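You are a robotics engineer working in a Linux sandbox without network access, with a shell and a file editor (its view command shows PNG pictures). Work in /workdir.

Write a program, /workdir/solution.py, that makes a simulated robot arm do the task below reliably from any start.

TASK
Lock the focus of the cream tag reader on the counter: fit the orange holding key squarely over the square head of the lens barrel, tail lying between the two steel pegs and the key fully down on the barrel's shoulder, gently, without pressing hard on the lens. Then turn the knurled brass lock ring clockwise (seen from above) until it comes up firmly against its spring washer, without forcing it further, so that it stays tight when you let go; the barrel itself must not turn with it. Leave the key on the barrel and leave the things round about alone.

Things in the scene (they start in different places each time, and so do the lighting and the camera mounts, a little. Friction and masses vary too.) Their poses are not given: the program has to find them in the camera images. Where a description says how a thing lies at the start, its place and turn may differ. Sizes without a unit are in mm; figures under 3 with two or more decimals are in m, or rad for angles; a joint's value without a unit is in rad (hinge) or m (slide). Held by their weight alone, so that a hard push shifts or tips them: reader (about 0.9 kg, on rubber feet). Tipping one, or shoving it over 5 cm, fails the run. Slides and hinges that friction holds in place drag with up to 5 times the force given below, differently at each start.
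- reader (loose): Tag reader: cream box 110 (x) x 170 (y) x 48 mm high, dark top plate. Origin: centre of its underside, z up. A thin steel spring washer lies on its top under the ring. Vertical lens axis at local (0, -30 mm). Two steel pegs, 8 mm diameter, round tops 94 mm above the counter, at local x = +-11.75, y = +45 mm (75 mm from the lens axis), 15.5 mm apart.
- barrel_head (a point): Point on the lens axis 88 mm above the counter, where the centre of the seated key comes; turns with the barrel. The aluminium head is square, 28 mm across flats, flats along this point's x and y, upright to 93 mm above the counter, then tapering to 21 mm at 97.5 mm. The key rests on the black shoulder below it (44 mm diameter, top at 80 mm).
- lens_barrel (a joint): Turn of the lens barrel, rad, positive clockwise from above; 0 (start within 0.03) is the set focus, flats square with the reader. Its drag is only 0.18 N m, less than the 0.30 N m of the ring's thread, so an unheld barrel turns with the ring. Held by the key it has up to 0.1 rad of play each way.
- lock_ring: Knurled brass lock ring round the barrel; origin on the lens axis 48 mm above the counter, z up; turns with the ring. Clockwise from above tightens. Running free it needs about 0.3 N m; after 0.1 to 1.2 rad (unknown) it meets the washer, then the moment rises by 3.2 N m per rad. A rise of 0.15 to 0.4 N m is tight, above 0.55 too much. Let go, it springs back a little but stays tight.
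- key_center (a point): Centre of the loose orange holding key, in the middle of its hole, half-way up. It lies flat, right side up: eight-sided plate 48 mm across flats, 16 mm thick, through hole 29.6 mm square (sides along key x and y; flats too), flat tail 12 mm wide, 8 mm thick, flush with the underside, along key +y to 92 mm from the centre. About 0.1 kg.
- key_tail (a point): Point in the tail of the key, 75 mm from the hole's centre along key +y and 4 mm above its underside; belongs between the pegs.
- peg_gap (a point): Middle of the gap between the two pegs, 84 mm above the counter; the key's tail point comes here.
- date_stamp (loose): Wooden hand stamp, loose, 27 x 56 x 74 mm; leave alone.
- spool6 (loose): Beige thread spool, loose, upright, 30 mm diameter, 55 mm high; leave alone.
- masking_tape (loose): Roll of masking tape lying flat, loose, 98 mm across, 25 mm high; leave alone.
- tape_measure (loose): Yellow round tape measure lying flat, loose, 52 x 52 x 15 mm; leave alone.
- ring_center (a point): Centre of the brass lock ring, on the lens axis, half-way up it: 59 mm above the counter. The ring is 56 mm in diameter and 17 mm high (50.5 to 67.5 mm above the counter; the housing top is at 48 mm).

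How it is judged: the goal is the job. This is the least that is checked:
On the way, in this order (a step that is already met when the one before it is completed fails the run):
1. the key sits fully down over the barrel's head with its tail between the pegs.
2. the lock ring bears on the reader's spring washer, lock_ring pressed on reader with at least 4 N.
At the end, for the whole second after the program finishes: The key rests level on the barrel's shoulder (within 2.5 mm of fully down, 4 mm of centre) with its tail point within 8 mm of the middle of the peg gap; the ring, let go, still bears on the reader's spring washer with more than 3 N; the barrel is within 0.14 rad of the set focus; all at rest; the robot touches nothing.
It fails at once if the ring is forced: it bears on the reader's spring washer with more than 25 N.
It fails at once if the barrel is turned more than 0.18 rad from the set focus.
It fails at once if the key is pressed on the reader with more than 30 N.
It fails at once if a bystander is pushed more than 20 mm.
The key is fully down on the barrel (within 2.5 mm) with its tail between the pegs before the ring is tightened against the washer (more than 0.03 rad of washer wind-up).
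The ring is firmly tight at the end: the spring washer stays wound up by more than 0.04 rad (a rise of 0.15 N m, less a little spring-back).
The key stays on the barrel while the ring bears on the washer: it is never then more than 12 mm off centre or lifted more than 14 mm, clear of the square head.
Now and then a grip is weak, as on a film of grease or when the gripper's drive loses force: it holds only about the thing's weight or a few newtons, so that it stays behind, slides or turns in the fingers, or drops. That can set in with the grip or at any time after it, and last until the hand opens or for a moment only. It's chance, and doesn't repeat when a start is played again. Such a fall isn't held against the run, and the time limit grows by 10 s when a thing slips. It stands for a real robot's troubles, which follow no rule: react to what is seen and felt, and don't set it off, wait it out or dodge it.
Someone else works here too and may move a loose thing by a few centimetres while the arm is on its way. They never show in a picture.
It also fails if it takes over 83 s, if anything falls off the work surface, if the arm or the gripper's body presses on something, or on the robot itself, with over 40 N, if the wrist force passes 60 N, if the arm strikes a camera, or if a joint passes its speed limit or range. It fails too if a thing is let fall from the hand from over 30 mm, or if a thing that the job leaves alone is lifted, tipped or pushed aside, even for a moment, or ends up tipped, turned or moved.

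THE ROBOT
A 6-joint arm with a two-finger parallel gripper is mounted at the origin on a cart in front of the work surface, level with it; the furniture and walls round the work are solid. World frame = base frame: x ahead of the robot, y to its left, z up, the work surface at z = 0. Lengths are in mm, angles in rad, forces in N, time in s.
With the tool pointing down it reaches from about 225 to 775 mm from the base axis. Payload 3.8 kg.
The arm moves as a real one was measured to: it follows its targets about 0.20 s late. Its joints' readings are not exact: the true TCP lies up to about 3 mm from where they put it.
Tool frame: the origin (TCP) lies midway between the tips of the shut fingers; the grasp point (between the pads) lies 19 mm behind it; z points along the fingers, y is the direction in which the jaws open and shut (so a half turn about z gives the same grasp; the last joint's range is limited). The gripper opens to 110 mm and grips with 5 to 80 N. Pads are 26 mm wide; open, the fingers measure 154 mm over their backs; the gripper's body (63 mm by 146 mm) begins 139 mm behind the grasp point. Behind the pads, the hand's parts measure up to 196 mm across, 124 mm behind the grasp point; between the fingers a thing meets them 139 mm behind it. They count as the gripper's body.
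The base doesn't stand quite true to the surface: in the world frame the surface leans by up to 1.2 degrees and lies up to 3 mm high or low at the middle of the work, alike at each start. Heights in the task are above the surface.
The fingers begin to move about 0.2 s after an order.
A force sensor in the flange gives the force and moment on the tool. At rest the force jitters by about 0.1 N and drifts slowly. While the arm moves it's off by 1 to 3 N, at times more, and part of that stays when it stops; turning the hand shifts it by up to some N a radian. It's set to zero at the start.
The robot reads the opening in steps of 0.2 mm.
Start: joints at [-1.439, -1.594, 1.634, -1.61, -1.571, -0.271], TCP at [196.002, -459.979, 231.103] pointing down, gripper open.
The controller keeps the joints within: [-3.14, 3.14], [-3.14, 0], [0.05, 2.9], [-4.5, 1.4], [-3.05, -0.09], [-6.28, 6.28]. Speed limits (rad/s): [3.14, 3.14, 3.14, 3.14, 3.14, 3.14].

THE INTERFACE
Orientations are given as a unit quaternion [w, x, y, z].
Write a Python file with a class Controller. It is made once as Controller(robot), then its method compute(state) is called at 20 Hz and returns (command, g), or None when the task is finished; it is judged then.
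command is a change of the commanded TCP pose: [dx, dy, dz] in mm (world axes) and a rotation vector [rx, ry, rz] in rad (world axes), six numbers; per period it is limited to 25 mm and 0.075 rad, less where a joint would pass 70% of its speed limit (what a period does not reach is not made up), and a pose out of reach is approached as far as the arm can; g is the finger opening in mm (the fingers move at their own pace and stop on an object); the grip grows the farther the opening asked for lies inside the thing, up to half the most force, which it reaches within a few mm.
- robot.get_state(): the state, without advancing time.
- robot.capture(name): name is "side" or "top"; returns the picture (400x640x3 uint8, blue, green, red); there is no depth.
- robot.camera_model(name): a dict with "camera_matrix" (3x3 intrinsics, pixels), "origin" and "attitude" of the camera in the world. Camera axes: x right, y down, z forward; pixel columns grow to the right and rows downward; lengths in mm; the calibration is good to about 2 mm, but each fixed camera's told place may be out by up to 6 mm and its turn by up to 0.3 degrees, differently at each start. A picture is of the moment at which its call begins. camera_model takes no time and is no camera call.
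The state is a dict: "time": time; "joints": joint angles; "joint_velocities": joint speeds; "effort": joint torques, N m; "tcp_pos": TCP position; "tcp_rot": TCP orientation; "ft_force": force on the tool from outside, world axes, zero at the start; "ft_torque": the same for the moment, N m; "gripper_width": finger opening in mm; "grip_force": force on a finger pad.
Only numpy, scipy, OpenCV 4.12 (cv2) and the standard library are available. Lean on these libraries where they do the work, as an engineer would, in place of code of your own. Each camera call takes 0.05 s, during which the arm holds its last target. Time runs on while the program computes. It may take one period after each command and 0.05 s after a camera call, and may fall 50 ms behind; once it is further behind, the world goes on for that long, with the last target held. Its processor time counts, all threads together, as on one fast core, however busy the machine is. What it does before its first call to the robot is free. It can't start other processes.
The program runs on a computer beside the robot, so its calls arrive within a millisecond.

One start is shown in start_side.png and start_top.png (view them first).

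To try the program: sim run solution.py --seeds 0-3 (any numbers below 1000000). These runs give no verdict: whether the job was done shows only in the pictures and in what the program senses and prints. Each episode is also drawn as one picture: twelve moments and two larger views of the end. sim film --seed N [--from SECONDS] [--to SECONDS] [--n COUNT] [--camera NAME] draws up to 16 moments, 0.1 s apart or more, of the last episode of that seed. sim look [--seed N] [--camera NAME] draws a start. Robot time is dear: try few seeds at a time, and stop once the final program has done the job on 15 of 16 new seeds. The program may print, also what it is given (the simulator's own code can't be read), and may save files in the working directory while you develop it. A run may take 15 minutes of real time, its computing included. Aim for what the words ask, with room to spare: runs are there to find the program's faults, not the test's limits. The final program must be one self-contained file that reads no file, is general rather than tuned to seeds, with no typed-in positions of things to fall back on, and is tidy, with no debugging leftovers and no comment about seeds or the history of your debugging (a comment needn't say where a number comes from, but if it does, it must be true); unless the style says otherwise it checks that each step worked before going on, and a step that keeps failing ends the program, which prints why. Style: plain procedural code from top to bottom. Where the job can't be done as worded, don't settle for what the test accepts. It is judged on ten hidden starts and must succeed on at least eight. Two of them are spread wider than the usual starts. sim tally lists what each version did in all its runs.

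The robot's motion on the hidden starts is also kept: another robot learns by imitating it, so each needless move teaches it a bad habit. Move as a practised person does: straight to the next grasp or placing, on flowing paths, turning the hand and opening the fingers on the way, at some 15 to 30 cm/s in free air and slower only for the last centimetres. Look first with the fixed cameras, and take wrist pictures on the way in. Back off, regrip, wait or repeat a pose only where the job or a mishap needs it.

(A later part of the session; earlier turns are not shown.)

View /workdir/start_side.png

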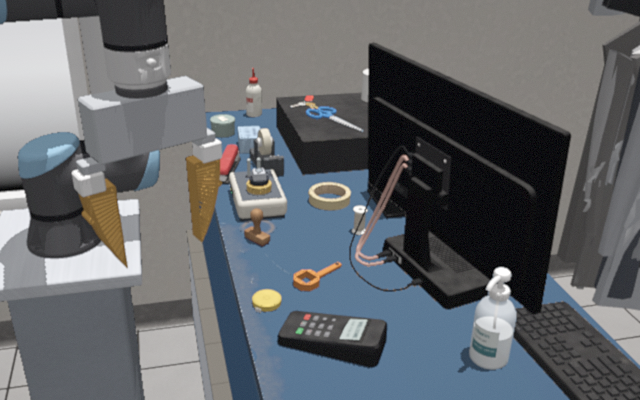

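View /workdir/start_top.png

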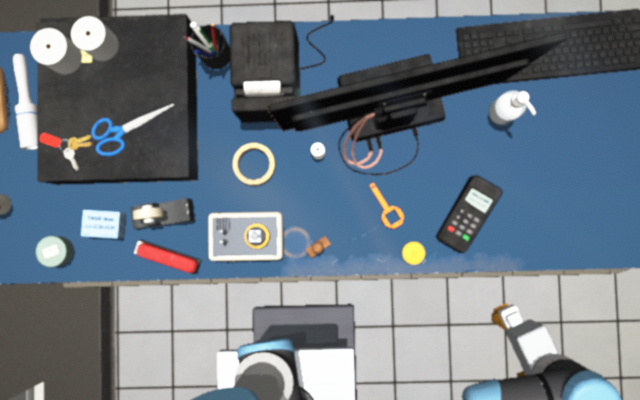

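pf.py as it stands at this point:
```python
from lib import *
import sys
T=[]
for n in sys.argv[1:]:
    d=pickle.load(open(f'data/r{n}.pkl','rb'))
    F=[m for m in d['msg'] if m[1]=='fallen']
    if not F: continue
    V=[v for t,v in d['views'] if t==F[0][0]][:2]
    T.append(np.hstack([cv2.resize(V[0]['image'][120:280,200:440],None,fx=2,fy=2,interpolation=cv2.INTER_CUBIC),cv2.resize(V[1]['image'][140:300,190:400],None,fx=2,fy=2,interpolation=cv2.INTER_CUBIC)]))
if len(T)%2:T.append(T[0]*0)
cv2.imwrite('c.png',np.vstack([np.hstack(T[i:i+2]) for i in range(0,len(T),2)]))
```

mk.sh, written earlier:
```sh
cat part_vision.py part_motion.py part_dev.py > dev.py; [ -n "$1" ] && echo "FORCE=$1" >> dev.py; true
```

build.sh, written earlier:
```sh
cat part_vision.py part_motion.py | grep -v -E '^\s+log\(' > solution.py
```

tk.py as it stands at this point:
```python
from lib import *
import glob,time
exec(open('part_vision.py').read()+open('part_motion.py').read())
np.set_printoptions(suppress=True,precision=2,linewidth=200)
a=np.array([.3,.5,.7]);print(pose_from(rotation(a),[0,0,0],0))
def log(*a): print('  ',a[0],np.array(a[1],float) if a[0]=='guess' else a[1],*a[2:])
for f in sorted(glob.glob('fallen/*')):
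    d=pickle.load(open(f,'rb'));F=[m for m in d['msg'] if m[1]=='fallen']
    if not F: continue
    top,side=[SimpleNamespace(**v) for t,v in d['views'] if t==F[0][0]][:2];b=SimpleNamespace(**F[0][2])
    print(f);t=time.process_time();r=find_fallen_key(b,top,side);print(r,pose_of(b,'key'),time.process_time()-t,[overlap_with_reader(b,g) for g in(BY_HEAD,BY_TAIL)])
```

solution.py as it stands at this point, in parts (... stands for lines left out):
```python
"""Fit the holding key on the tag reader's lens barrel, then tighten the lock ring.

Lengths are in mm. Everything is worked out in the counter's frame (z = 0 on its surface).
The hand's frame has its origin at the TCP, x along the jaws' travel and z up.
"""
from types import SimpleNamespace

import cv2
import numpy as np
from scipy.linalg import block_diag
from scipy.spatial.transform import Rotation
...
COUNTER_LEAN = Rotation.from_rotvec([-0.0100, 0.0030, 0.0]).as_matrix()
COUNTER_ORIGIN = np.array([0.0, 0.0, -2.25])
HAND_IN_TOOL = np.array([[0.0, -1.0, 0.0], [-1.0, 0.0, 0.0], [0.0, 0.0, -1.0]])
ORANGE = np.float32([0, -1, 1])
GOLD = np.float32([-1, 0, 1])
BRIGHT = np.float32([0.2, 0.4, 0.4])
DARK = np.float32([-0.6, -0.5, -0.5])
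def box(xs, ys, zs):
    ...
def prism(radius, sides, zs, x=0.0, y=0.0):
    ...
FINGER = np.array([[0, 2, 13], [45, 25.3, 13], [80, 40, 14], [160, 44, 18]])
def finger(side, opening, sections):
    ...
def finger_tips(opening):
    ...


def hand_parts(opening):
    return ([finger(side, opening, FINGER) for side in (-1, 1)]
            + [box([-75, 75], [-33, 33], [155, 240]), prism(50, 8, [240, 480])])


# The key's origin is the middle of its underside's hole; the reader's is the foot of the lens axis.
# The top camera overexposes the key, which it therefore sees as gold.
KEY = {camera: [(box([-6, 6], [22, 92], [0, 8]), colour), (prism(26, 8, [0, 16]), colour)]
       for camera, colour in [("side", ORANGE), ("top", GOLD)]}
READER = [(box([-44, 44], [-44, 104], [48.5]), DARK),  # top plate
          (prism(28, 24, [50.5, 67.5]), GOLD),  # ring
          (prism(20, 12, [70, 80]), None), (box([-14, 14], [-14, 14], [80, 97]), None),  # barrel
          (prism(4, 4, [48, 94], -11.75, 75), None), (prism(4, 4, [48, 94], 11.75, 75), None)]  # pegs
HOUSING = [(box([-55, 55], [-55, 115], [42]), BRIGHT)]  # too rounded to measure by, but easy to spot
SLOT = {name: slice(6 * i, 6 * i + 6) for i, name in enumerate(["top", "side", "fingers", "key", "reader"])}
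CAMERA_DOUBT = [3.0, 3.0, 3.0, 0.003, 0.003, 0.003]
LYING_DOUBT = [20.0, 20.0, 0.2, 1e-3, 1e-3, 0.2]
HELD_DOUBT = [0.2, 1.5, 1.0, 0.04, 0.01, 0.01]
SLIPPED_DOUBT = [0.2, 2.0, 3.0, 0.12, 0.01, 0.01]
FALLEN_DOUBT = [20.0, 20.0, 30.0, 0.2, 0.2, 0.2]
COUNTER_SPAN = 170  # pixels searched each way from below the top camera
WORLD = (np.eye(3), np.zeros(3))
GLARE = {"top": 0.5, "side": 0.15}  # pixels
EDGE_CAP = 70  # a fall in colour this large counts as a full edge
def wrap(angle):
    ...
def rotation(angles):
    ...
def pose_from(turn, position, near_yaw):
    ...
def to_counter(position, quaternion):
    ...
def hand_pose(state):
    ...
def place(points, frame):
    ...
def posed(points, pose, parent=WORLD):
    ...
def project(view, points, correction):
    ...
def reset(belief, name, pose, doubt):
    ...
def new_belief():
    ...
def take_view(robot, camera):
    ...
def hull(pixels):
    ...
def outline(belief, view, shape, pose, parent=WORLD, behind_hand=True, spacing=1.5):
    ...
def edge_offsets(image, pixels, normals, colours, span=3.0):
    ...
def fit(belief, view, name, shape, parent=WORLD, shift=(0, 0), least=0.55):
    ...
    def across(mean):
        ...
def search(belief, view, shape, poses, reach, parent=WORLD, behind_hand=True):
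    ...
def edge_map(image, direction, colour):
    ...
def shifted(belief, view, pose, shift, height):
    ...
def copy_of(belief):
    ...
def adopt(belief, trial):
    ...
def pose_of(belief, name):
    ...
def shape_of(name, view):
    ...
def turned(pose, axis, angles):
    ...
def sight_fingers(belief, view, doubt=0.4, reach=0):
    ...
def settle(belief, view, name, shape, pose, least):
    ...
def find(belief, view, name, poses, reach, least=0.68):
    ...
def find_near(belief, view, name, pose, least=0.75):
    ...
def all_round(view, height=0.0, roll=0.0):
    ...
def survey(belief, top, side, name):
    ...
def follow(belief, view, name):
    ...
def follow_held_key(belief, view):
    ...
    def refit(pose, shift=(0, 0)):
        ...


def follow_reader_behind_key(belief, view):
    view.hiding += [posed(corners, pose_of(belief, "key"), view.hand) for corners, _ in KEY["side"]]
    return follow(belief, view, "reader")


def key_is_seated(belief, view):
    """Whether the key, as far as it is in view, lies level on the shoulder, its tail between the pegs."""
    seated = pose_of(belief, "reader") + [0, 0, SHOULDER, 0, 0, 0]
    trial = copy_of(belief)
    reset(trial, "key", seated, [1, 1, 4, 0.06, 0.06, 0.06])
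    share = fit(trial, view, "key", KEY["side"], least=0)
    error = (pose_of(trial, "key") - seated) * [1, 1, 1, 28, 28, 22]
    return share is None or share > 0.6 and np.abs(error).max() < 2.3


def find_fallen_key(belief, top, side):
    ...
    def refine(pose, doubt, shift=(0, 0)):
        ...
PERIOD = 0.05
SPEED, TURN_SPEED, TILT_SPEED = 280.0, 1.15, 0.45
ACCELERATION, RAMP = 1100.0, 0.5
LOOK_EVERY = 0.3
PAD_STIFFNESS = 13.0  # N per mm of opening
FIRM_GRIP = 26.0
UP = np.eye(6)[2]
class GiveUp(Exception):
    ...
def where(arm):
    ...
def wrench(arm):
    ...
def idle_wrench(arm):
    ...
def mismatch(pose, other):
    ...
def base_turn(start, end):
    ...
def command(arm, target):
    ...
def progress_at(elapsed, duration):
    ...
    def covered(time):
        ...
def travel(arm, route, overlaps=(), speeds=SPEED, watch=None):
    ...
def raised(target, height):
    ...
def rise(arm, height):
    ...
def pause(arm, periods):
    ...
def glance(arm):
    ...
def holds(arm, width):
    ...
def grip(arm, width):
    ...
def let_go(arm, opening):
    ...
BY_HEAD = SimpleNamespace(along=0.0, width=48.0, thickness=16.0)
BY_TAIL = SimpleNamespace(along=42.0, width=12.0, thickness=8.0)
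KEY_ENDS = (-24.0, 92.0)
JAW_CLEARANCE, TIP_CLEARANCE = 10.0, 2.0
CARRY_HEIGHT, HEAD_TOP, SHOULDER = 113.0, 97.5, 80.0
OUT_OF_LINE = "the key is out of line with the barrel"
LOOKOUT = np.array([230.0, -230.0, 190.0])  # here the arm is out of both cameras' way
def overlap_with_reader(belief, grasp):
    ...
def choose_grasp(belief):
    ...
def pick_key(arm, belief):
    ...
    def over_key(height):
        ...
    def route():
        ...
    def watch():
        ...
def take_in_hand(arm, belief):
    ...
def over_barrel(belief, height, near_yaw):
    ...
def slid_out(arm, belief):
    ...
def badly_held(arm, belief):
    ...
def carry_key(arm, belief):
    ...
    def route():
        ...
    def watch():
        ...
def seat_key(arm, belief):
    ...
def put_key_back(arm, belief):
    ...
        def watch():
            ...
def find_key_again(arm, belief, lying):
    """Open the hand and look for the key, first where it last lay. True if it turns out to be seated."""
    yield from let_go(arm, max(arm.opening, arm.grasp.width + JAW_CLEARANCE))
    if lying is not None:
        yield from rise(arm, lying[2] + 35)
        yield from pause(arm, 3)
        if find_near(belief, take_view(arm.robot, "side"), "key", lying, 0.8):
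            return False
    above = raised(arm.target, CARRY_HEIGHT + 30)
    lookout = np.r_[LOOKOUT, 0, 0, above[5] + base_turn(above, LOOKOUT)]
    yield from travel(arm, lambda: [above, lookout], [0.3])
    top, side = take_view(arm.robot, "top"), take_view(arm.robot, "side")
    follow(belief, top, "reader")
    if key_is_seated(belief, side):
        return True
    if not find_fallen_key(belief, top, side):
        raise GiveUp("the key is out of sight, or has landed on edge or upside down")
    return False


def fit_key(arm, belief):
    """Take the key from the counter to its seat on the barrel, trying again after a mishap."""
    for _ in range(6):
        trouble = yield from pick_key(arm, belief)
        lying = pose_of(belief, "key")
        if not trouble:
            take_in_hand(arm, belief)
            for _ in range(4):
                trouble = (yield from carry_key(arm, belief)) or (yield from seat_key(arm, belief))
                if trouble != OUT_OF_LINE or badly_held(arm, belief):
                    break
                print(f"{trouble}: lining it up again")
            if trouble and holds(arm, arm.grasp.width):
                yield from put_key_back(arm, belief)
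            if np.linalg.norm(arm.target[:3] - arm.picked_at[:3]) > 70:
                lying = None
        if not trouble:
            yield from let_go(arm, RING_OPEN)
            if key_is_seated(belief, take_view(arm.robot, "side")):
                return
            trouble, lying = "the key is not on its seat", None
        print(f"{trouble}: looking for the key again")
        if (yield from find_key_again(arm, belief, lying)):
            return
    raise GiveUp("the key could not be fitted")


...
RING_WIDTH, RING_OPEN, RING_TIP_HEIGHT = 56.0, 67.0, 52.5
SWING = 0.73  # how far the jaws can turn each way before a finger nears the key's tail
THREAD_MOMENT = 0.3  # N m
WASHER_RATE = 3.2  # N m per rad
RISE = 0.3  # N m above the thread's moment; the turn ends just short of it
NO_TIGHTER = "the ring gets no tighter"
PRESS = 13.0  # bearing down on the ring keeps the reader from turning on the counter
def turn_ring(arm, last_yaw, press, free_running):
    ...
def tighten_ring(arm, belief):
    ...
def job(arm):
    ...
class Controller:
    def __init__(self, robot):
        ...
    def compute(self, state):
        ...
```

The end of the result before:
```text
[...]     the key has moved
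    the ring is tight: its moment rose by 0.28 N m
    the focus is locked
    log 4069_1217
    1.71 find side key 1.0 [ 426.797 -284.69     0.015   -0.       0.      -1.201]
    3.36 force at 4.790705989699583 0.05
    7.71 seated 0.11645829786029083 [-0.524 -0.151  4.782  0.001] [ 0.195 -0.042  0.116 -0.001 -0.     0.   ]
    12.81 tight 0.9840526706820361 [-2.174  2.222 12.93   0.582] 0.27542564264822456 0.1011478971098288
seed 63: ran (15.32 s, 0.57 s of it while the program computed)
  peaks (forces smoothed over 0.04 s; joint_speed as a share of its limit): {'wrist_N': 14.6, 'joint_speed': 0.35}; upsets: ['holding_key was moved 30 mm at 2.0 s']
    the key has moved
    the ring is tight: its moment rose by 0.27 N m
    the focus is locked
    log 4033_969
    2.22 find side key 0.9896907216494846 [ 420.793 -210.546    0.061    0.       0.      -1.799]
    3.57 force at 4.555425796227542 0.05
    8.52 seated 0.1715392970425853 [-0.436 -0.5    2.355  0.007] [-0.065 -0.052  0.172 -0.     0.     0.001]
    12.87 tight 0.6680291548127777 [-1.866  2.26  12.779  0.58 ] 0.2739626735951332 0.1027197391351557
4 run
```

```bash
cd /workdir; F="drawn|0.00 find|printed|seatcheck|guess"
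sh mk.sh "dict(when=(0.7,2.0),dur=[0.1,0.15],g=48.35)"; sim run dev.py --seeds 64-67 | tee out.txt| grep -v -E "$F"
sh mk.sh "dict(when=(2.2,3.0),dur=[1.0],g=52.0)"; sim run dev.py --seeds 68-70 | tee -a out.txt| grep -v -E "$F"; python3 pf.py $(awk '$1=="log"{print $2}' out.txt)
```

View /workdir/c.png

```text
seed 64: ran (15.27 s, 0.53 s of it while the program computed)
  peaks (forces smoothed over 0.04 s; joint_speed as a share of its limit): {'wrist_N': 13.59, 'joint_speed': 0.36}; upsets: ['holding_key was moved 25 mm at 1.6 s']
    the key has moved
    the ring is tight: its moment rose by 0.27 N m
    the focus is locked
    log 4242_1129
    1.72 find side key 0.8823529411764706 [ 499.545 -179.92    -0.001    0.       0.      -1.333]
    3.52 force at 4.766535253787016 0.1
    7.92 seated 0.7958491535504066 [-0.799 -0.168  3.256  0.02 ] [ 0.013 -0.018  0.796 -0.     0.     0.   ]
    12.67 tight 0.7292288139676939 [-1.196  2.218 13.102  0.584] 0.26834561234049875 0.10936776965061286
seed 65: ran (21.81 s, 0.76 s of it while the program computed)
  peaks (forces smoothed over 0.04 s; joint_speed as a share of its limit): {'wrist_N': 15.7, 'joint_speed': 0.39}; upsets: ['holding_key was moved 23 mm at 1.9 s']
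    the key has moved
    the key dropped: looking for the key again
    the ring is tight: its moment rose by 0.28 N m
    the focus is locked
    log 4115_1030
    2.02 find side key 1.0 [ 419.017 -146.01     0.065    0.       0.      -1.685]
    3.42 force at 5.351888828602954 0.15
    5.82 trouble the key dropped
    15.06 seated 0.8357641745869273 [-1.006  0.747  5.083  0.023] [ 0.057  0.134  0.836 -0.     0.    -0.   ]
    19.31 tight 0.6362811293576357 [-1.117  1.012 13.331  0.574] 0.2751562998158883 0.10761741381752922
seed 66: ran (17.12 s, 0.38 s of it while the program computed)
  peaks (forces smoothed over 0.04 s; joint_speed as a share of its limit): {'wrist_N': 12.49, 'joint_speed': 0.35}; upsets: ['holding_key was moved 17 mm at 1.5 s']
    the key has moved
    the key is out of line with the barrel: lining it up again
    the ring is tight: its moment rose by 0.28 N m
    the focus is locked
    log 4111_1126
    1.73 find side key 0.9489795918367347 [ 520.348 -287.37     0.071    0.       0.      -1.708]
    3.42 force at 4.94541404654188 0.1
    9.07 seated 1.0614032609155402 [-1.37  -0.147  9.19   0.101] [ 0.567  0.109  1.061 -0.003 -0.001 -0.01 ]
    14.68 tight 0.9204514072419865 [-0.114  2.222 12.88   0.589] 0.2766267424767465 0.10292489822707433
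seed 67: ran (20.26 s, 0.61 s of it while the program computed)
  peaks (forces smoothed over 0.04 s; joint_speed as a share of its limit): {'wrist_N': 15.35, 'joint_speed': 0.35}
    the key dropped: looking for the key again
    the ring is tight: its moment rose by 0.27 N m
    the focus is locked
    log 4209_1231
    3.38 force at 4.194784291413809 0.15
    4.58 slip 0.5862068965517241 [  0.085   1.089 -13.776  -0.1     0.004  -0.   ]
    4.67 trouble the key dropped
    13.96 seated 0.1086616836290375 [ 0.151 -1.096  3.266 -0.011] [ 0.326 -0.482  0.109 -0.003 -0.     0.   ]
    17.81 tight 0.477105930908736 [-2.714  1.793 12.782  0.585] 0.2707840809148029 0.10828931536201869
4 run
seed 68: ran (10.81 s, 0.91 s of it while the program computed)
  peaks (forces smoothed over 0.04 s; joint_speed as a share of its limit): {'wrist_N': 2.65, 'joint_speed': 0.27}; upsets: ['holding_key was moved 26 mm at 1.5 s']
    the key has moved
    the key is slipping out: looking for the key again
    stopped: the key is out of sight, or has landed on edge or upside down
    log 4175_1138
    1.56 find side key 0.9901960784313726 [ 400.537 -270.574    0.015   -0.       0.      -1.98 ]
    3.21 force at 5.513505791643803 1.0
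    5.91 slip 0.8717948717948718 [  0.025  -2.496 -16.77    0.048   0.      0.001]
    6.91 trouble the key is slipping out
seed 69: ran (18.55 s, 0.15 s of it while the program computed)
  peaks (forces smoothed over 0.04 s; joint_speed as a share of its limit): {'wrist_N': 13.04, 'joint_speed': 0.36}; upsets: ['holding_key was moved 24 mm at 1.1 s']
    the key has moved
    the key is out of line with the barrel: lining it up again
    the key is slipping out: looking for the key again
    the ring is tight: its moment rose by 0.27 N m
    the focus is locked
    log 4218_1251
    1.20 find side key 0.9797979797979798 [ 467.893 -260.864    0.028   -0.       0.      -1.697]
    3.05 force at 5.388528205970151 1.0
    5.75 slip 0.34285714285714286 [  0.022  -0.912 -10.126   0.332  -0.001   0.003]
    6.05 slip 0.23404255319148937 [  0.022  -0.305 -10.249   0.687  -0.003   0.004]
    6.35 slip 0.07692307692307693 [ 0.032  0.733 -1.734 -0.096 -0.001  0.003]
    6.45 slip 0.15384615384615385 [ 0.033  0.813 -1.117 -0.098 -0.001  0.003]
    6.85 trouble the key is slipping out
    16.10 tight 0.9539853703400961 [ 0.088  2.087 12.897  0.577] 0.2721970231751384 0.09572491947688526
seed 70: ran (17.74 s, 0.29 s of it while the program computed)
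  peaks (forces smoothed over 0.04 s; joint_speed as a share of its limit): {'wrist_N': 15.66, 'joint_speed': 0.36}; upsets: ['holding_key was moved 34 mm at 1.8 s']
    the key has moved
    the key dropped: looking for the key again
    the ring is tight: its moment rose by 0.27 N m
    the focus is locked
    log 3911_916
    1.94 find side key 0.9894736842105263 [ 458.476 -196.468    0.06     0.       0.      -2.097]
    3.44 force at 6.39348313439063 1.0
    7.04 slip 0.39473684210526316 [-0.01   0.914 -9.184  0.769 -0.004  0.005]
    7.34 slip 0.4864864864864865 [-0.008  1.304 -7.137  0.77  -0.004  0.005]
    7.74 trouble the key dropped
    15.29 tight 0.3339226837314595 [-3.098 -0.229 11.865  0.569] 0.26930721281410247 0.09946380582598091
3 run
```

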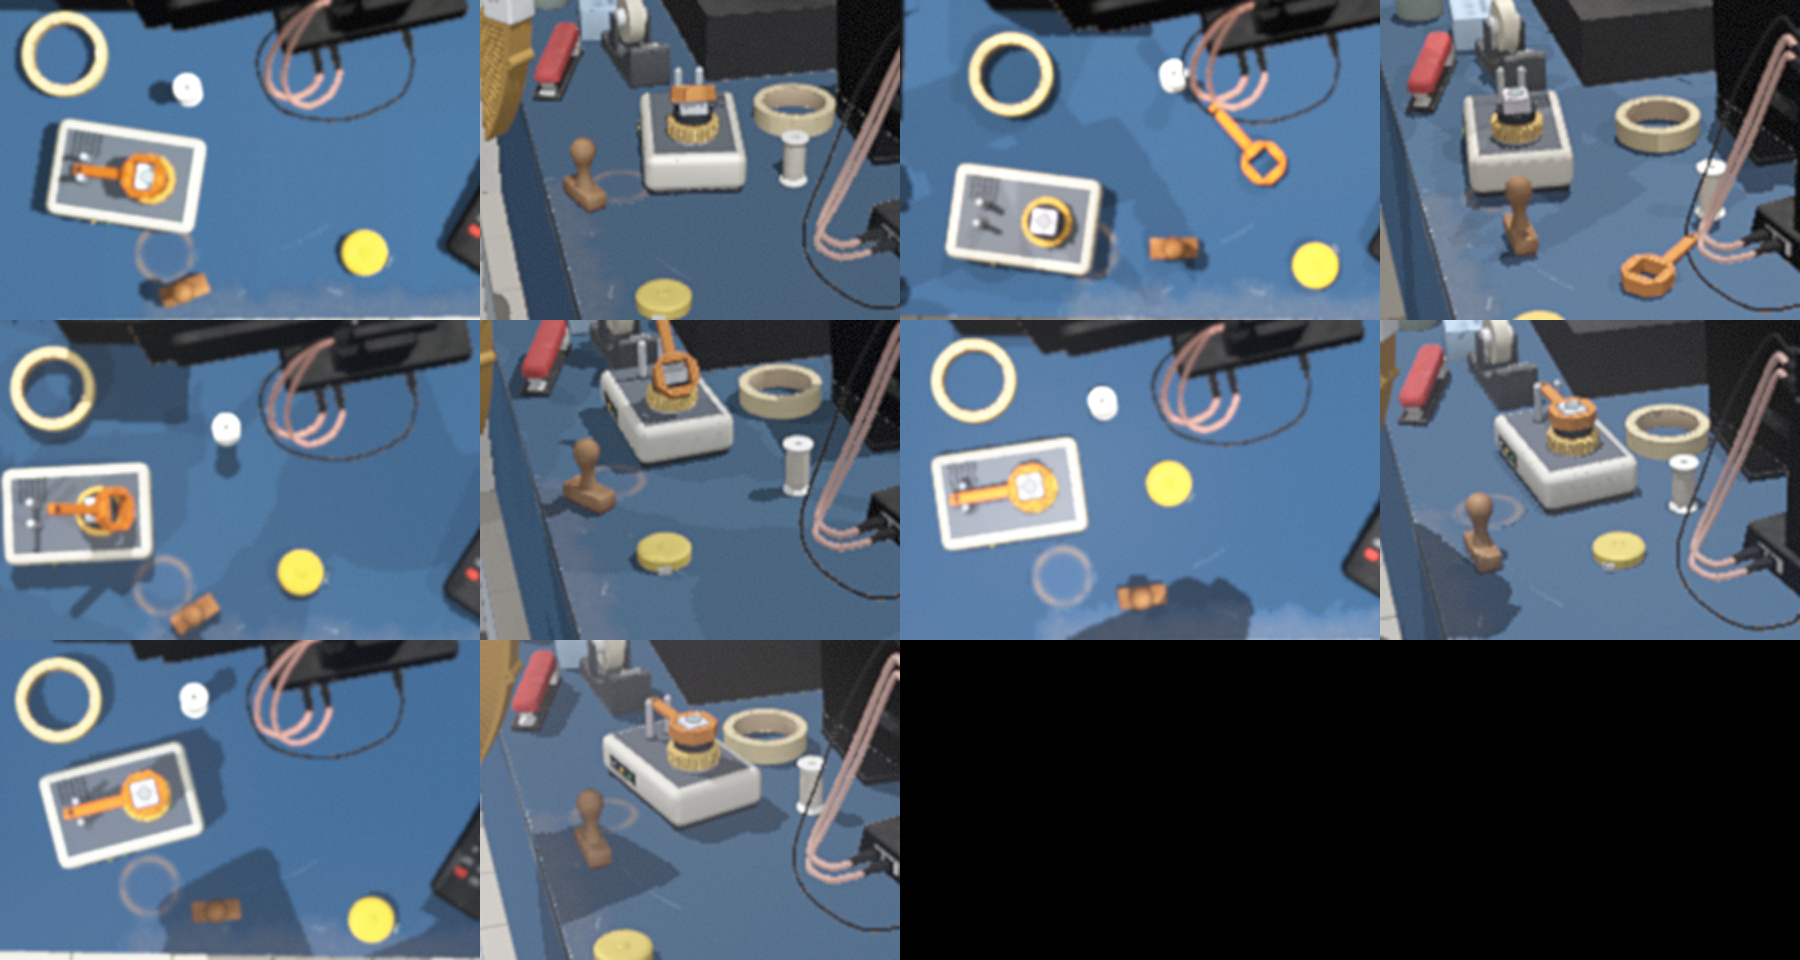

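```bash
cd /workdir; python3 - <<'E'
s=open('part_motion.py').read()
s=s.replace('''def key_is_seated(belief, view):
    """Whether the key, as far as it is in view, lies level on the shoulder, its tail between the pegs."""''','''def key_is_seated(belief, view, if_hidden=False):
    """Whether the side picture shows the key level on the shoulder, its tail between the pegs."""''')
s=s.replace("return share is None or share > 0.6 and np.abs(error).max() < 2.3","return if_hidden if share is None else share > 0.6 and np.abs(error).max() < 2.3")
s=s.replace('''            if key_is_seated(belief, take_view(arm.robot, "side")):
                return
''','''            if key_is_seated(belief, take_view(arm.robot, "side"), if_hidden=True):
                return
''')
s=s.replace('''lying, 0.8):
            return False
''','''lying, 0.8):
            return False
    elif key_is_seated(belief, take_view(arm.robot, "side")):
        return True
''')
s=s.replace("or has landed on edge or upside down","or has landed too steeply or upside down")
open('part_motion.py','w').write(s)
s=open('part_vision.py').read()
s=s.replace("Lengths are in mm. Everything is worked out in the counter's frame (z = 0 on its surface).\n","Lengths are in mm, angles in rad, forces in N and moments in N m.\nEverything is worked out in the counter's frame (z = 0 on its surface).\n")
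s=s.replace("the middle of its underside's hole","the middle of its hole, at the underside").replace("; the reader's is the foot of the lens axis.\n",";\n# the reader's is the foot of the lens axis.\n")
open('part_vision.py','w').write(s)
E
sh build.sh; sed -n 333,660p solution.py; sim run solution.py --seeds 100-107 | grep -v -E "printed"
```

```text
    pose = shifted(belief, view, pose, shift, 8 if name == "key" else 55)
    if settle(belief, view, name, shape, pose, least):
        return True
    # Glare can wash out the reader's top plate; its housing then stands in for it.
    return bool(housing) and settle(belief, view, name, housing + shape[1:], pose, least)


def find_near(belief, view, name, pose, least=0.75):
    return find(belief, view, name, turned(pose, 2, np.linspace(-0.6, 0.6, 13)), 30, least)


def all_round(view, height=0.0, roll=0.0):
    """Poses below a camera, at every yaw."""
    return turned(np.r_[view.origin[:2], height, 0, roll, 0], 2, np.linspace(-np.pi, np.pi, 60, endpoint=False))


def survey(belief, top, side, name):
    """Search the whole counter for a thing from above, then refine it from the side; True if found."""
    if not find(belief, top, name, all_round(top), COUNTER_SPAN):
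        return False
    shift = search(belief, side, shape_of(name, side), [pose_of(belief, name)], 8)[0][1]
    fit(belief, side, name, shape_of(name, side), shift=shift)
    return True


def follow(belief, view, name):
    """Keep track of a lying thing; True if it has been moved."""
    share = fit(belief, view, name, shape_of(name, view), least=0.72)
    if share is None or share >= 0.72:
        return False
    pose = pose_of(belief, name)
    trial = copy_of(belief)
    if not find_near(trial, view, name, pose, max(0.68, share + 0.15)):
        return False
    if np.abs((pose_of(trial, name) - pose) * [1, 1, 0, 0, 0, 75]).max() < 3:
        return False
    adopt(belief, trial)
    print(f"the {name} has moved")
    return True


def follow_held_key(belief, view):
    """Keep track of the key in the fingers. Returns "held", "slipped" (and found again) or "lost"."""
    shape, held = KEY["side"], pose_of(belief, "key")

    def refit(pose, shift=(0, 0)):
        trial = copy_of(belief)
        reset(trial, "key", pose, SLIPPED_DOUBT)
        return fit(trial, view, "key", shape, view.hand, shift, least=0), trial

    share, trial = refit(held)
    if share is None:
        return "held"
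    if share < 0.6:
        pivots = [rotation([angle, 0, 0]) for angle in np.arange(-1.6, 1.61, 0.1)]
        drooped = [pose_from(pivot @ rotation(held[3:]), pivot @ held[:3], held[5]) for pivot in pivots]
        for pose, shift in search(belief, view, shape, drooped, 5, view.hand)[:2]:
            other_share, other = refit(pose_of(refit(pose, shift)[1], "key"))
            if other_share is not None and other_share > share + 0.15:
                share, trial = other_share, other
    if share < 0.3:
        return "lost"
    if share > 0.6 and np.abs((pose_of(trial, "key") - held) * [0, 1, 1, 33, 0, 0]).max() > 2.5:
        adopt(belief, trial)
        return "slipped"
    fit(belief, view, "key", shape, view.hand, least=0.7)
    return "held"


def follow_reader_behind_key(belief, view):
    view.hiding += [posed(corners, pose_of(belief, "key"), view.hand) for corners, _ in KEY["side"]]
    return follow(belief, view, "reader")


def key_is_seated(belief, view, if_hidden=False):
    """Whether the side picture shows the key level on the shoulder, its tail between the pegs."""
    seated = pose_of(belief, "reader") + [0, 0, SHOULDER, 0, 0, 0]
    trial = copy_of(belief)
    reset(trial, "key", seated, [1, 1, 4, 0.06, 0.06, 0.06])
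    share = fit(trial, view, "key", KEY["side"], least=0)
    error = (pose_of(trial, "key") - seated) * [1, 1, 1, 28, 28, 22]
    return if_hidden if share is None else share > 0.6 and np.abs(error).max() < 2.3


def find_fallen_key(belief, top, side):
    """Find the key at any height and tilt; True if it is found right side up and not too steep."""
    def refine(pose, doubt, shift=(0, 0)):
        for _ in range(3):
            trial = copy_of(belief)
            reset(trial, "key", pose, doubt)
            shares = [fit(trial, top, "key", KEY["top"], least=0) or 0,
                      fit(trial, side, "key", KEY["side"], shift=shift, least=0) or 0]
            pose, shift = pose_of(trial, "key"), (0, 0)
        return np.mean(shares), pose, trial

    guesses = []
    for rolls in ([0, -0.4, 0.4, np.pi], [np.pi / 2, -np.pi / 2]):
        pose, shift = search(belief, top, KEY["top"], all_round(top, 45, rolls[0]), COUNTER_SPAN, WORLD, False)[0]
        x, y, z, _, _, yaw = shifted(belief, top, pose, shift, 0)
        for roll in rolls:
            tilted = turned(np.array([x, y, z, 0, roll, yaw]), 0, np.linspace(-0.75, 0.75, 11))
            pose, shift = search(belief, side, KEY["side"], tilted, 26)[0]
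            guesses.append(refine(pose, FALLEN_DOUBT, shift))
    best = max(guesses, key=lambda guess: guess[0])
    x, y, _, _, _, yaw = best[1]
    flat = max((refine([x, y, z, 0, roll, yaw], LYING_DOUBT) for z, roll in [(0, 0), (16, np.pi)]),
               key=lambda guess: guess[0])
    share, pose, trial = flat if flat[0] > best[0] - 0.06 else best
    if share < 0.65 or rotation(pose[3:])[2, 2] < np.cos(0.6):
        return False
    adopt(belief, trial)
    return True


# ---------------------------------------------------------------- motion
# A target is a pose of the hand: x, y, z, then its turns about x, y and z (the yaw).

PERIOD = 0.05
SPEED, TURN_SPEED, TILT_SPEED = 280.0, 1.15, 0.45
ACCELERATION, RAMP = 1100.0, 0.5
LOOK_EVERY = 0.3
PAD_STIFFNESS = 13.0  # N per mm of opening
FIRM_GRIP = 26.0
UP = np.eye(6)[2]


class GiveUp(Exception):
    """A step keeps failing."""


def where(arm):
    """The hand's measured pose."""
    return pose_from(*hand_pose(arm.state), arm.target[5])


def wrench(arm):
    """The force on the hand, and the moment about the vertical."""
    return np.append(arm.state["ft_force"] @ COUNTER_LEAN, arm.state["ft_torque"] @ COUNTER_LEAN[:, 2])


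def idle_wrench(arm):
    """The unloaded sensor's reading as a function of the hand's yaw, from the moves in free air."""
    yaws, readings = (np.array(column) for column in zip(*arm.free_air))
    terms = np.column_stack([np.cos(yaws), np.sin(yaws), np.ones(len(yaws))])
    factors = np.linalg.lstsq(terms, readings, rcond=None)[0]
    factors[2] += np.mean((readings - terms @ factors)[-6:], axis=0)
    return lambda yaw: [np.cos(yaw), np.sin(yaw), 1] @ factors


def mismatch(pose, other):
    """The largest difference between two poses, a turn counting as its sweep at 60 mm."""
    return np.abs((pose - other) * [1, 1, 1, 60, 60, 60]).max()


def base_turn(start, end):
    return wrap(np.arctan2(end[1], end[0]) - np.arctan2(start[1], start[0]))


def command(arm, target):
    """One period's command towards a target, small enough for the controller to take it whole."""
    step = target - arm.target
    wrist_turn = step[5] - base_turn(arm.target, target)
    step /= max(1, np.linalg.norm(step[:3]) / 22, np.linalg.norm(step[3:]) / 0.072, abs(wrist_turn) / 0.085,
                np.linalg.norm(step[3:5]) / 0.03)
    spin = Rotation.from_matrix(rotation((arm.target + step)[3:]) @ rotation(arm.target[3:]).T).as_rotvec()
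    arm.target = arm.target + step
    return np.r_[COUNTER_LEAN @ step[:3], COUNTER_LEAN @ spin], arm.opening


def progress_at(elapsed, duration):
    """The share of a leg covered by speeding up smoothly, cruising and slowing down smoothly."""
    ramp = np.minimum(RAMP, duration / 2)

    def covered(time):
        part = np.clip(time / ramp, 0, 1)
        return ramp * (part ** 3 - part ** 4 / 2) + np.maximum(time - ramp, 0)

    return (covered(elapsed) - covered(elapsed - duration + ramp)) / (duration - ramp)


def travel(arm, route, overlaps=(), speeds=SPEED, watch=None):
    """Flow through the targets that route() lists, each leg starting before the last has ended.

    The route is read again every period. If watch() returns a reason to stop, so does this.
    """
    start = arm.target
    stops = np.array(route(), float)
    legs = np.diff(stops, axis=0, prepend=[start])
    lengths, tilts = np.linalg.norm(legs[:, :3], axis=1), np.linalg.norm(legs[:, 3:5], axis=1)
    cruise = np.max([lengths / speeds, np.abs(legs[:, 5]) / TURN_SPEED, tilts / TILT_SPEED], axis=0)
    durations = np.maximum(cruise + np.minimum(cruise, RAMP), np.sqrt(6 * lengths / ACCELERATION)) + 1e-3
    shared = np.minimum(overlaps, 0.6 * np.minimum(durations[:-1], durations[1:]))
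    begins = arm.robot.get_state()["time"] + np.append(0, np.cumsum(durations[:-1] - shared))
    while True:
        reason = watch and watch()
        if reason:
            return reason
        arm.free_air.append((where(arm)[5], wrench(arm)))
        # A picture holds the target for an extra period, so the target before it is set further on.
        then = arm.robot.get_state()["time"] + PERIOD
        then += PERIOD / 2 if 0 <= then - arm.next_look < PERIOD else 0
        stops += np.clip(0.4 * (route() - stops), -5, 5)
        legs = np.diff(stops, axis=0, prepend=[start])
        yield command(arm, start + progress_at(then - begins, durations) @ legs)
        if then >= begins[-1] + durations[-1] and mismatch(route()[-1], arm.target) < 0.3:
            return None


def raised(target, height):
    return target + UP * max(height - target[2], 0)


def rise(arm, height):
    above = raised(arm.target, height)
    yield from travel(arm, lambda: [above])


def pause(arm, periods):
    for _ in range(periods):
        yield command(arm, arm.target)


def glance(arm):
    """A side picture if one is due, else None."""
    if arm.state["time"] < arm.next_look:
        return None
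    arm.next_look = arm.state["time"] + LOOK_EVERY - PERIOD / 2
    return take_view(arm.robot, "side")


def holds(arm, width):
    """Whether the opening, allowing for the pads' give, is that of a thing this wide."""
    return abs(arm.state["gripper_width"] + arm.state["grip_force"] / PAD_STIFFNESS - width) < 4.5


def grip(arm, width):
    """Close gently on a thing; True if the fingers press firmly on it at the expected width."""
    for _ in range(20):
        arm.opening = max(width - 9, arm.opening - 3)
        yield command(arm, arm.target)
        if arm.state["grip_force"] > FIRM_GRIP:
            return holds(arm, width)
    return False


def let_go(arm, opening):
    arm.opening = opening
    for _ in range(20):
        yield command(arm, arm.target)
        if arm.state["gripper_width"] > opening - 3:
            break


# ---------------------------------------------------------------- the key

# Where the key is gripped: how far along it from the hole, and its width and thickness there.
BY_HEAD = SimpleNamespace(along=0.0, width=48.0, thickness=16.0)
BY_TAIL = SimpleNamespace(along=42.0, width=12.0, thickness=8.0)
KEY_ENDS = (-24.0, 92.0)
JAW_CLEARANCE, TIP_CLEARANCE = 10.0, 2.0
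CARRY_HEIGHT, HEAD_TOP, SHOULDER = 113.0, 97.5, 80.0
OUT_OF_LINE = "the key is out of line with the barrel"
LOOKOUT = np.array([230.0, -230.0, 190.0])  # here the arm is out of both cameras' way


def overlap_with_reader(belief, grasp):
    """How deep the open fingers would reach into the reader's housing or barrel at this grasp."""
    heights = np.arange(0, 81, 5.0)
    sections = np.column_stack([heights] + [np.interp(heights, FINGER[:, 0], FINGER[:, k]) for k in (1, 2)])
    fingers = np.vstack([finger(side, grasp.width + JAW_CLEARANCE, sections) for side in (-1, 1)])
    points = posed(fingers + [0, grasp.along, TIP_CLEARANCE], pose_of(belief, "key"))
    reader = pose_of(belief, "reader")
    x, y, z = ((points - reader[:3]) @ rotation(reader[3:])).T
    housing = np.min([55 - np.abs(x), 85 - np.abs(y - 30), 44 - z], axis=0)
    ring = np.minimum(28 - np.hypot(x, y), 67.5 - z)
    barrel = np.minimum(22 - np.hypot(x, y), HEAD_TOP - z)
    return max(housing.max(), ring.max(), barrel.max(), 0)


def choose_grasp(belief):
    """The head, unless the reader is in the fingers' way there and less so at the tail."""
    return BY_TAIL if overlap_with_reader(belief, BY_HEAD) > overlap_with_reader(belief, BY_TAIL) + 1 else BY_HEAD


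def pick_key(arm, belief):
    """Grasp the key across its flats. Returns what went wrong, or None."""
    start, key = arm.target, pose_of(belief, "key")
    half_turns = np.round((start[5] + base_turn(start, key) - key[5]) / np.pi)
    yaw = key[5] + half_turns * np.pi
    grasp = choose_grasp(belief)
    if not 240 < np.hypot(*key[:2]) < 740:
        raise GiveUp("the key is out of reach")

    def over_key(height):
        key = pose_of(belief, "key")
        turn = rotation(key[3:]) @ rotation([0, 0, half_turns * np.pi])
        return pose_from(turn, posed(np.array([0, grasp.along, height]), key), yaw)

    already_over = mismatch(over_key(start[2] - key[2]), start) < 10
    clear = min(start[2] - key[2], CARRY_HEIGHT) if already_over else max(CARRY_HEIGHT - key[2], 50)

    def route():
        return [raised(start, over_key(clear)[2]), over_key(clear), over_key(20), over_key(TIP_CLEARANCE)]

    def watch():
        nonlocal grasp
        view = glance(arm) if arm.target[2] > over_key(21)[2] else None
        if view:
            if np.linalg.norm(view.hand[1] - pose_of(belief, "key")[:3]) < 220:
                sight_fingers(belief, view)
            if follow(belief, view, "key") | follow(belief, view, "reader"):
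                if arm.target[2] < over_key(clear - 5)[2]:
                    return "something moved under the hand"
                grasp = choose_grasp(belief)
        arm.opening = grasp.width + JAW_CLEARANCE
        if wrench(arm)[2] > 12:
            return "a finger struck something"

    trouble = yield from travel(arm, route, [0.3, 0.4, 0.25], [SPEED, SPEED, SPEED, 75], watch)
    if trouble:
        yield command(arm, where(arm))
        return trouble
    arm.grasp, arm.picked_at = grasp, arm.target
    return None if (yield from grip(arm, grasp.width)) else "the fingers got no hold of the key"


def take_in_hand(arm, belief):
    """Restate the key's pose relative to the hand, whose jaws have centred and squared it."""
seed 100: ran (15.85 s, 0.35 s of it while the program computed)
  peaks (forces smoothed over 0.04 s; joint_speed as a share of its limit): {'wrist_N': 15.03, 'joint_speed': 0.35}
    the ring is tight: its moment rose by 0.27 N m
    the focus is locked
seed 101: ran (17.24 s, 0.34 s of it while the program computed)
  peaks (forces smoothed over 0.04 s; joint_speed as a share of its limit): {'wrist_N': 13.21, 'joint_speed': 0.35}
    the key is out of line with the barrel: lining it up again
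    the ring is tight: its moment rose by 0.27 N m
    the focus is locked
seed 102: ran (13.89 s, 0.34 s of it while the program computed)
  peaks (forces smoothed over 0.04 s; joint_speed as a share of its limit): {'wrist_N': 14.43, 'joint_speed': 0.35}; upsets: ['holding_key was moved 26 mm at 1.5 s']
    the key has moved
    the ring is tight: its moment rose by 0.27 N m
    the focus is locked
seed 103: ran (17.52 s, 0.32 s of it while the program computed)
  peaks (forces smoothed over 0.04 s; joint_speed as a share of its limit): {'wrist_N': 12.77, 'joint_speed': 0.35}; upsets: ['holding_key was moved 18 mm at 1.5 s']
    the key has moved
    the key is out of line with the barrel: lining it up again
    the ring is tight: its moment rose by 0.28 N m
    the focus is locked
seed 104: ran (13.73 s, 0.28 s of it while the program computed)
  peaks (forces smoothed over 0.04 s; joint_speed as a share of its limit): {'wrist_N': 15.12, 'joint_speed': 0.35}
    the ring is tight: its moment rose by 0.29 N m
    the focus is locked
seed 105: ran (14.88 s, 0.38 s of it while the program computed)
  peaks (forces smoothed over 0.04 s; joint_speed as a share of its limit): {'wrist_N': 14.19, 'joint_speed': 0.35}; upsets: ['holding_key was moved 29 mm at 1.7 s']
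    the key has moved
    the ring is tight: its moment rose by 0.28 N m
    the focus is locked
seed 106: ran (16.09 s, 0.39 s of it while the program computed)
  peaks (forces smoothed over 0.04 s; joint_speed as a share of its limit): {'wrist_N': 15.3, 'joint_speed': 0.35}
    the ring is tight: its moment rose by 0.29 N m
    the focus is locked
seed 107: ran (14.66 s, 0.71 s of it while the program computed)
  peaks (forces smoothed over 0.04 s; joint_speed as a share of its limit): {'wrist_N': 13.86, 'joint_speed': 0.35}
    the ring is tight: its moment rose by 0.27 N m
    the focus is locked
seed 100 drawn, picture: /workdir/pics/film_76_100.png
seed 101 drawn, picture: /workdir/pics/film_76_101.png
seed 102 drawn, picture: /workdir/pics/film_76_102.png
seed 103 drawn, picture: /workdir/pics/film_76_103.png
seed 104 drawn, picture: /workdir/pics/film_76_104.png
seed 105 drawn, picture: /workdir/pics/film_76_105.png
seed 106 drawn, picture: /workdir/pics/film_76_106.png
seed 107 drawn, picture: /workdir/pics/film_76_107.png
8 run
```

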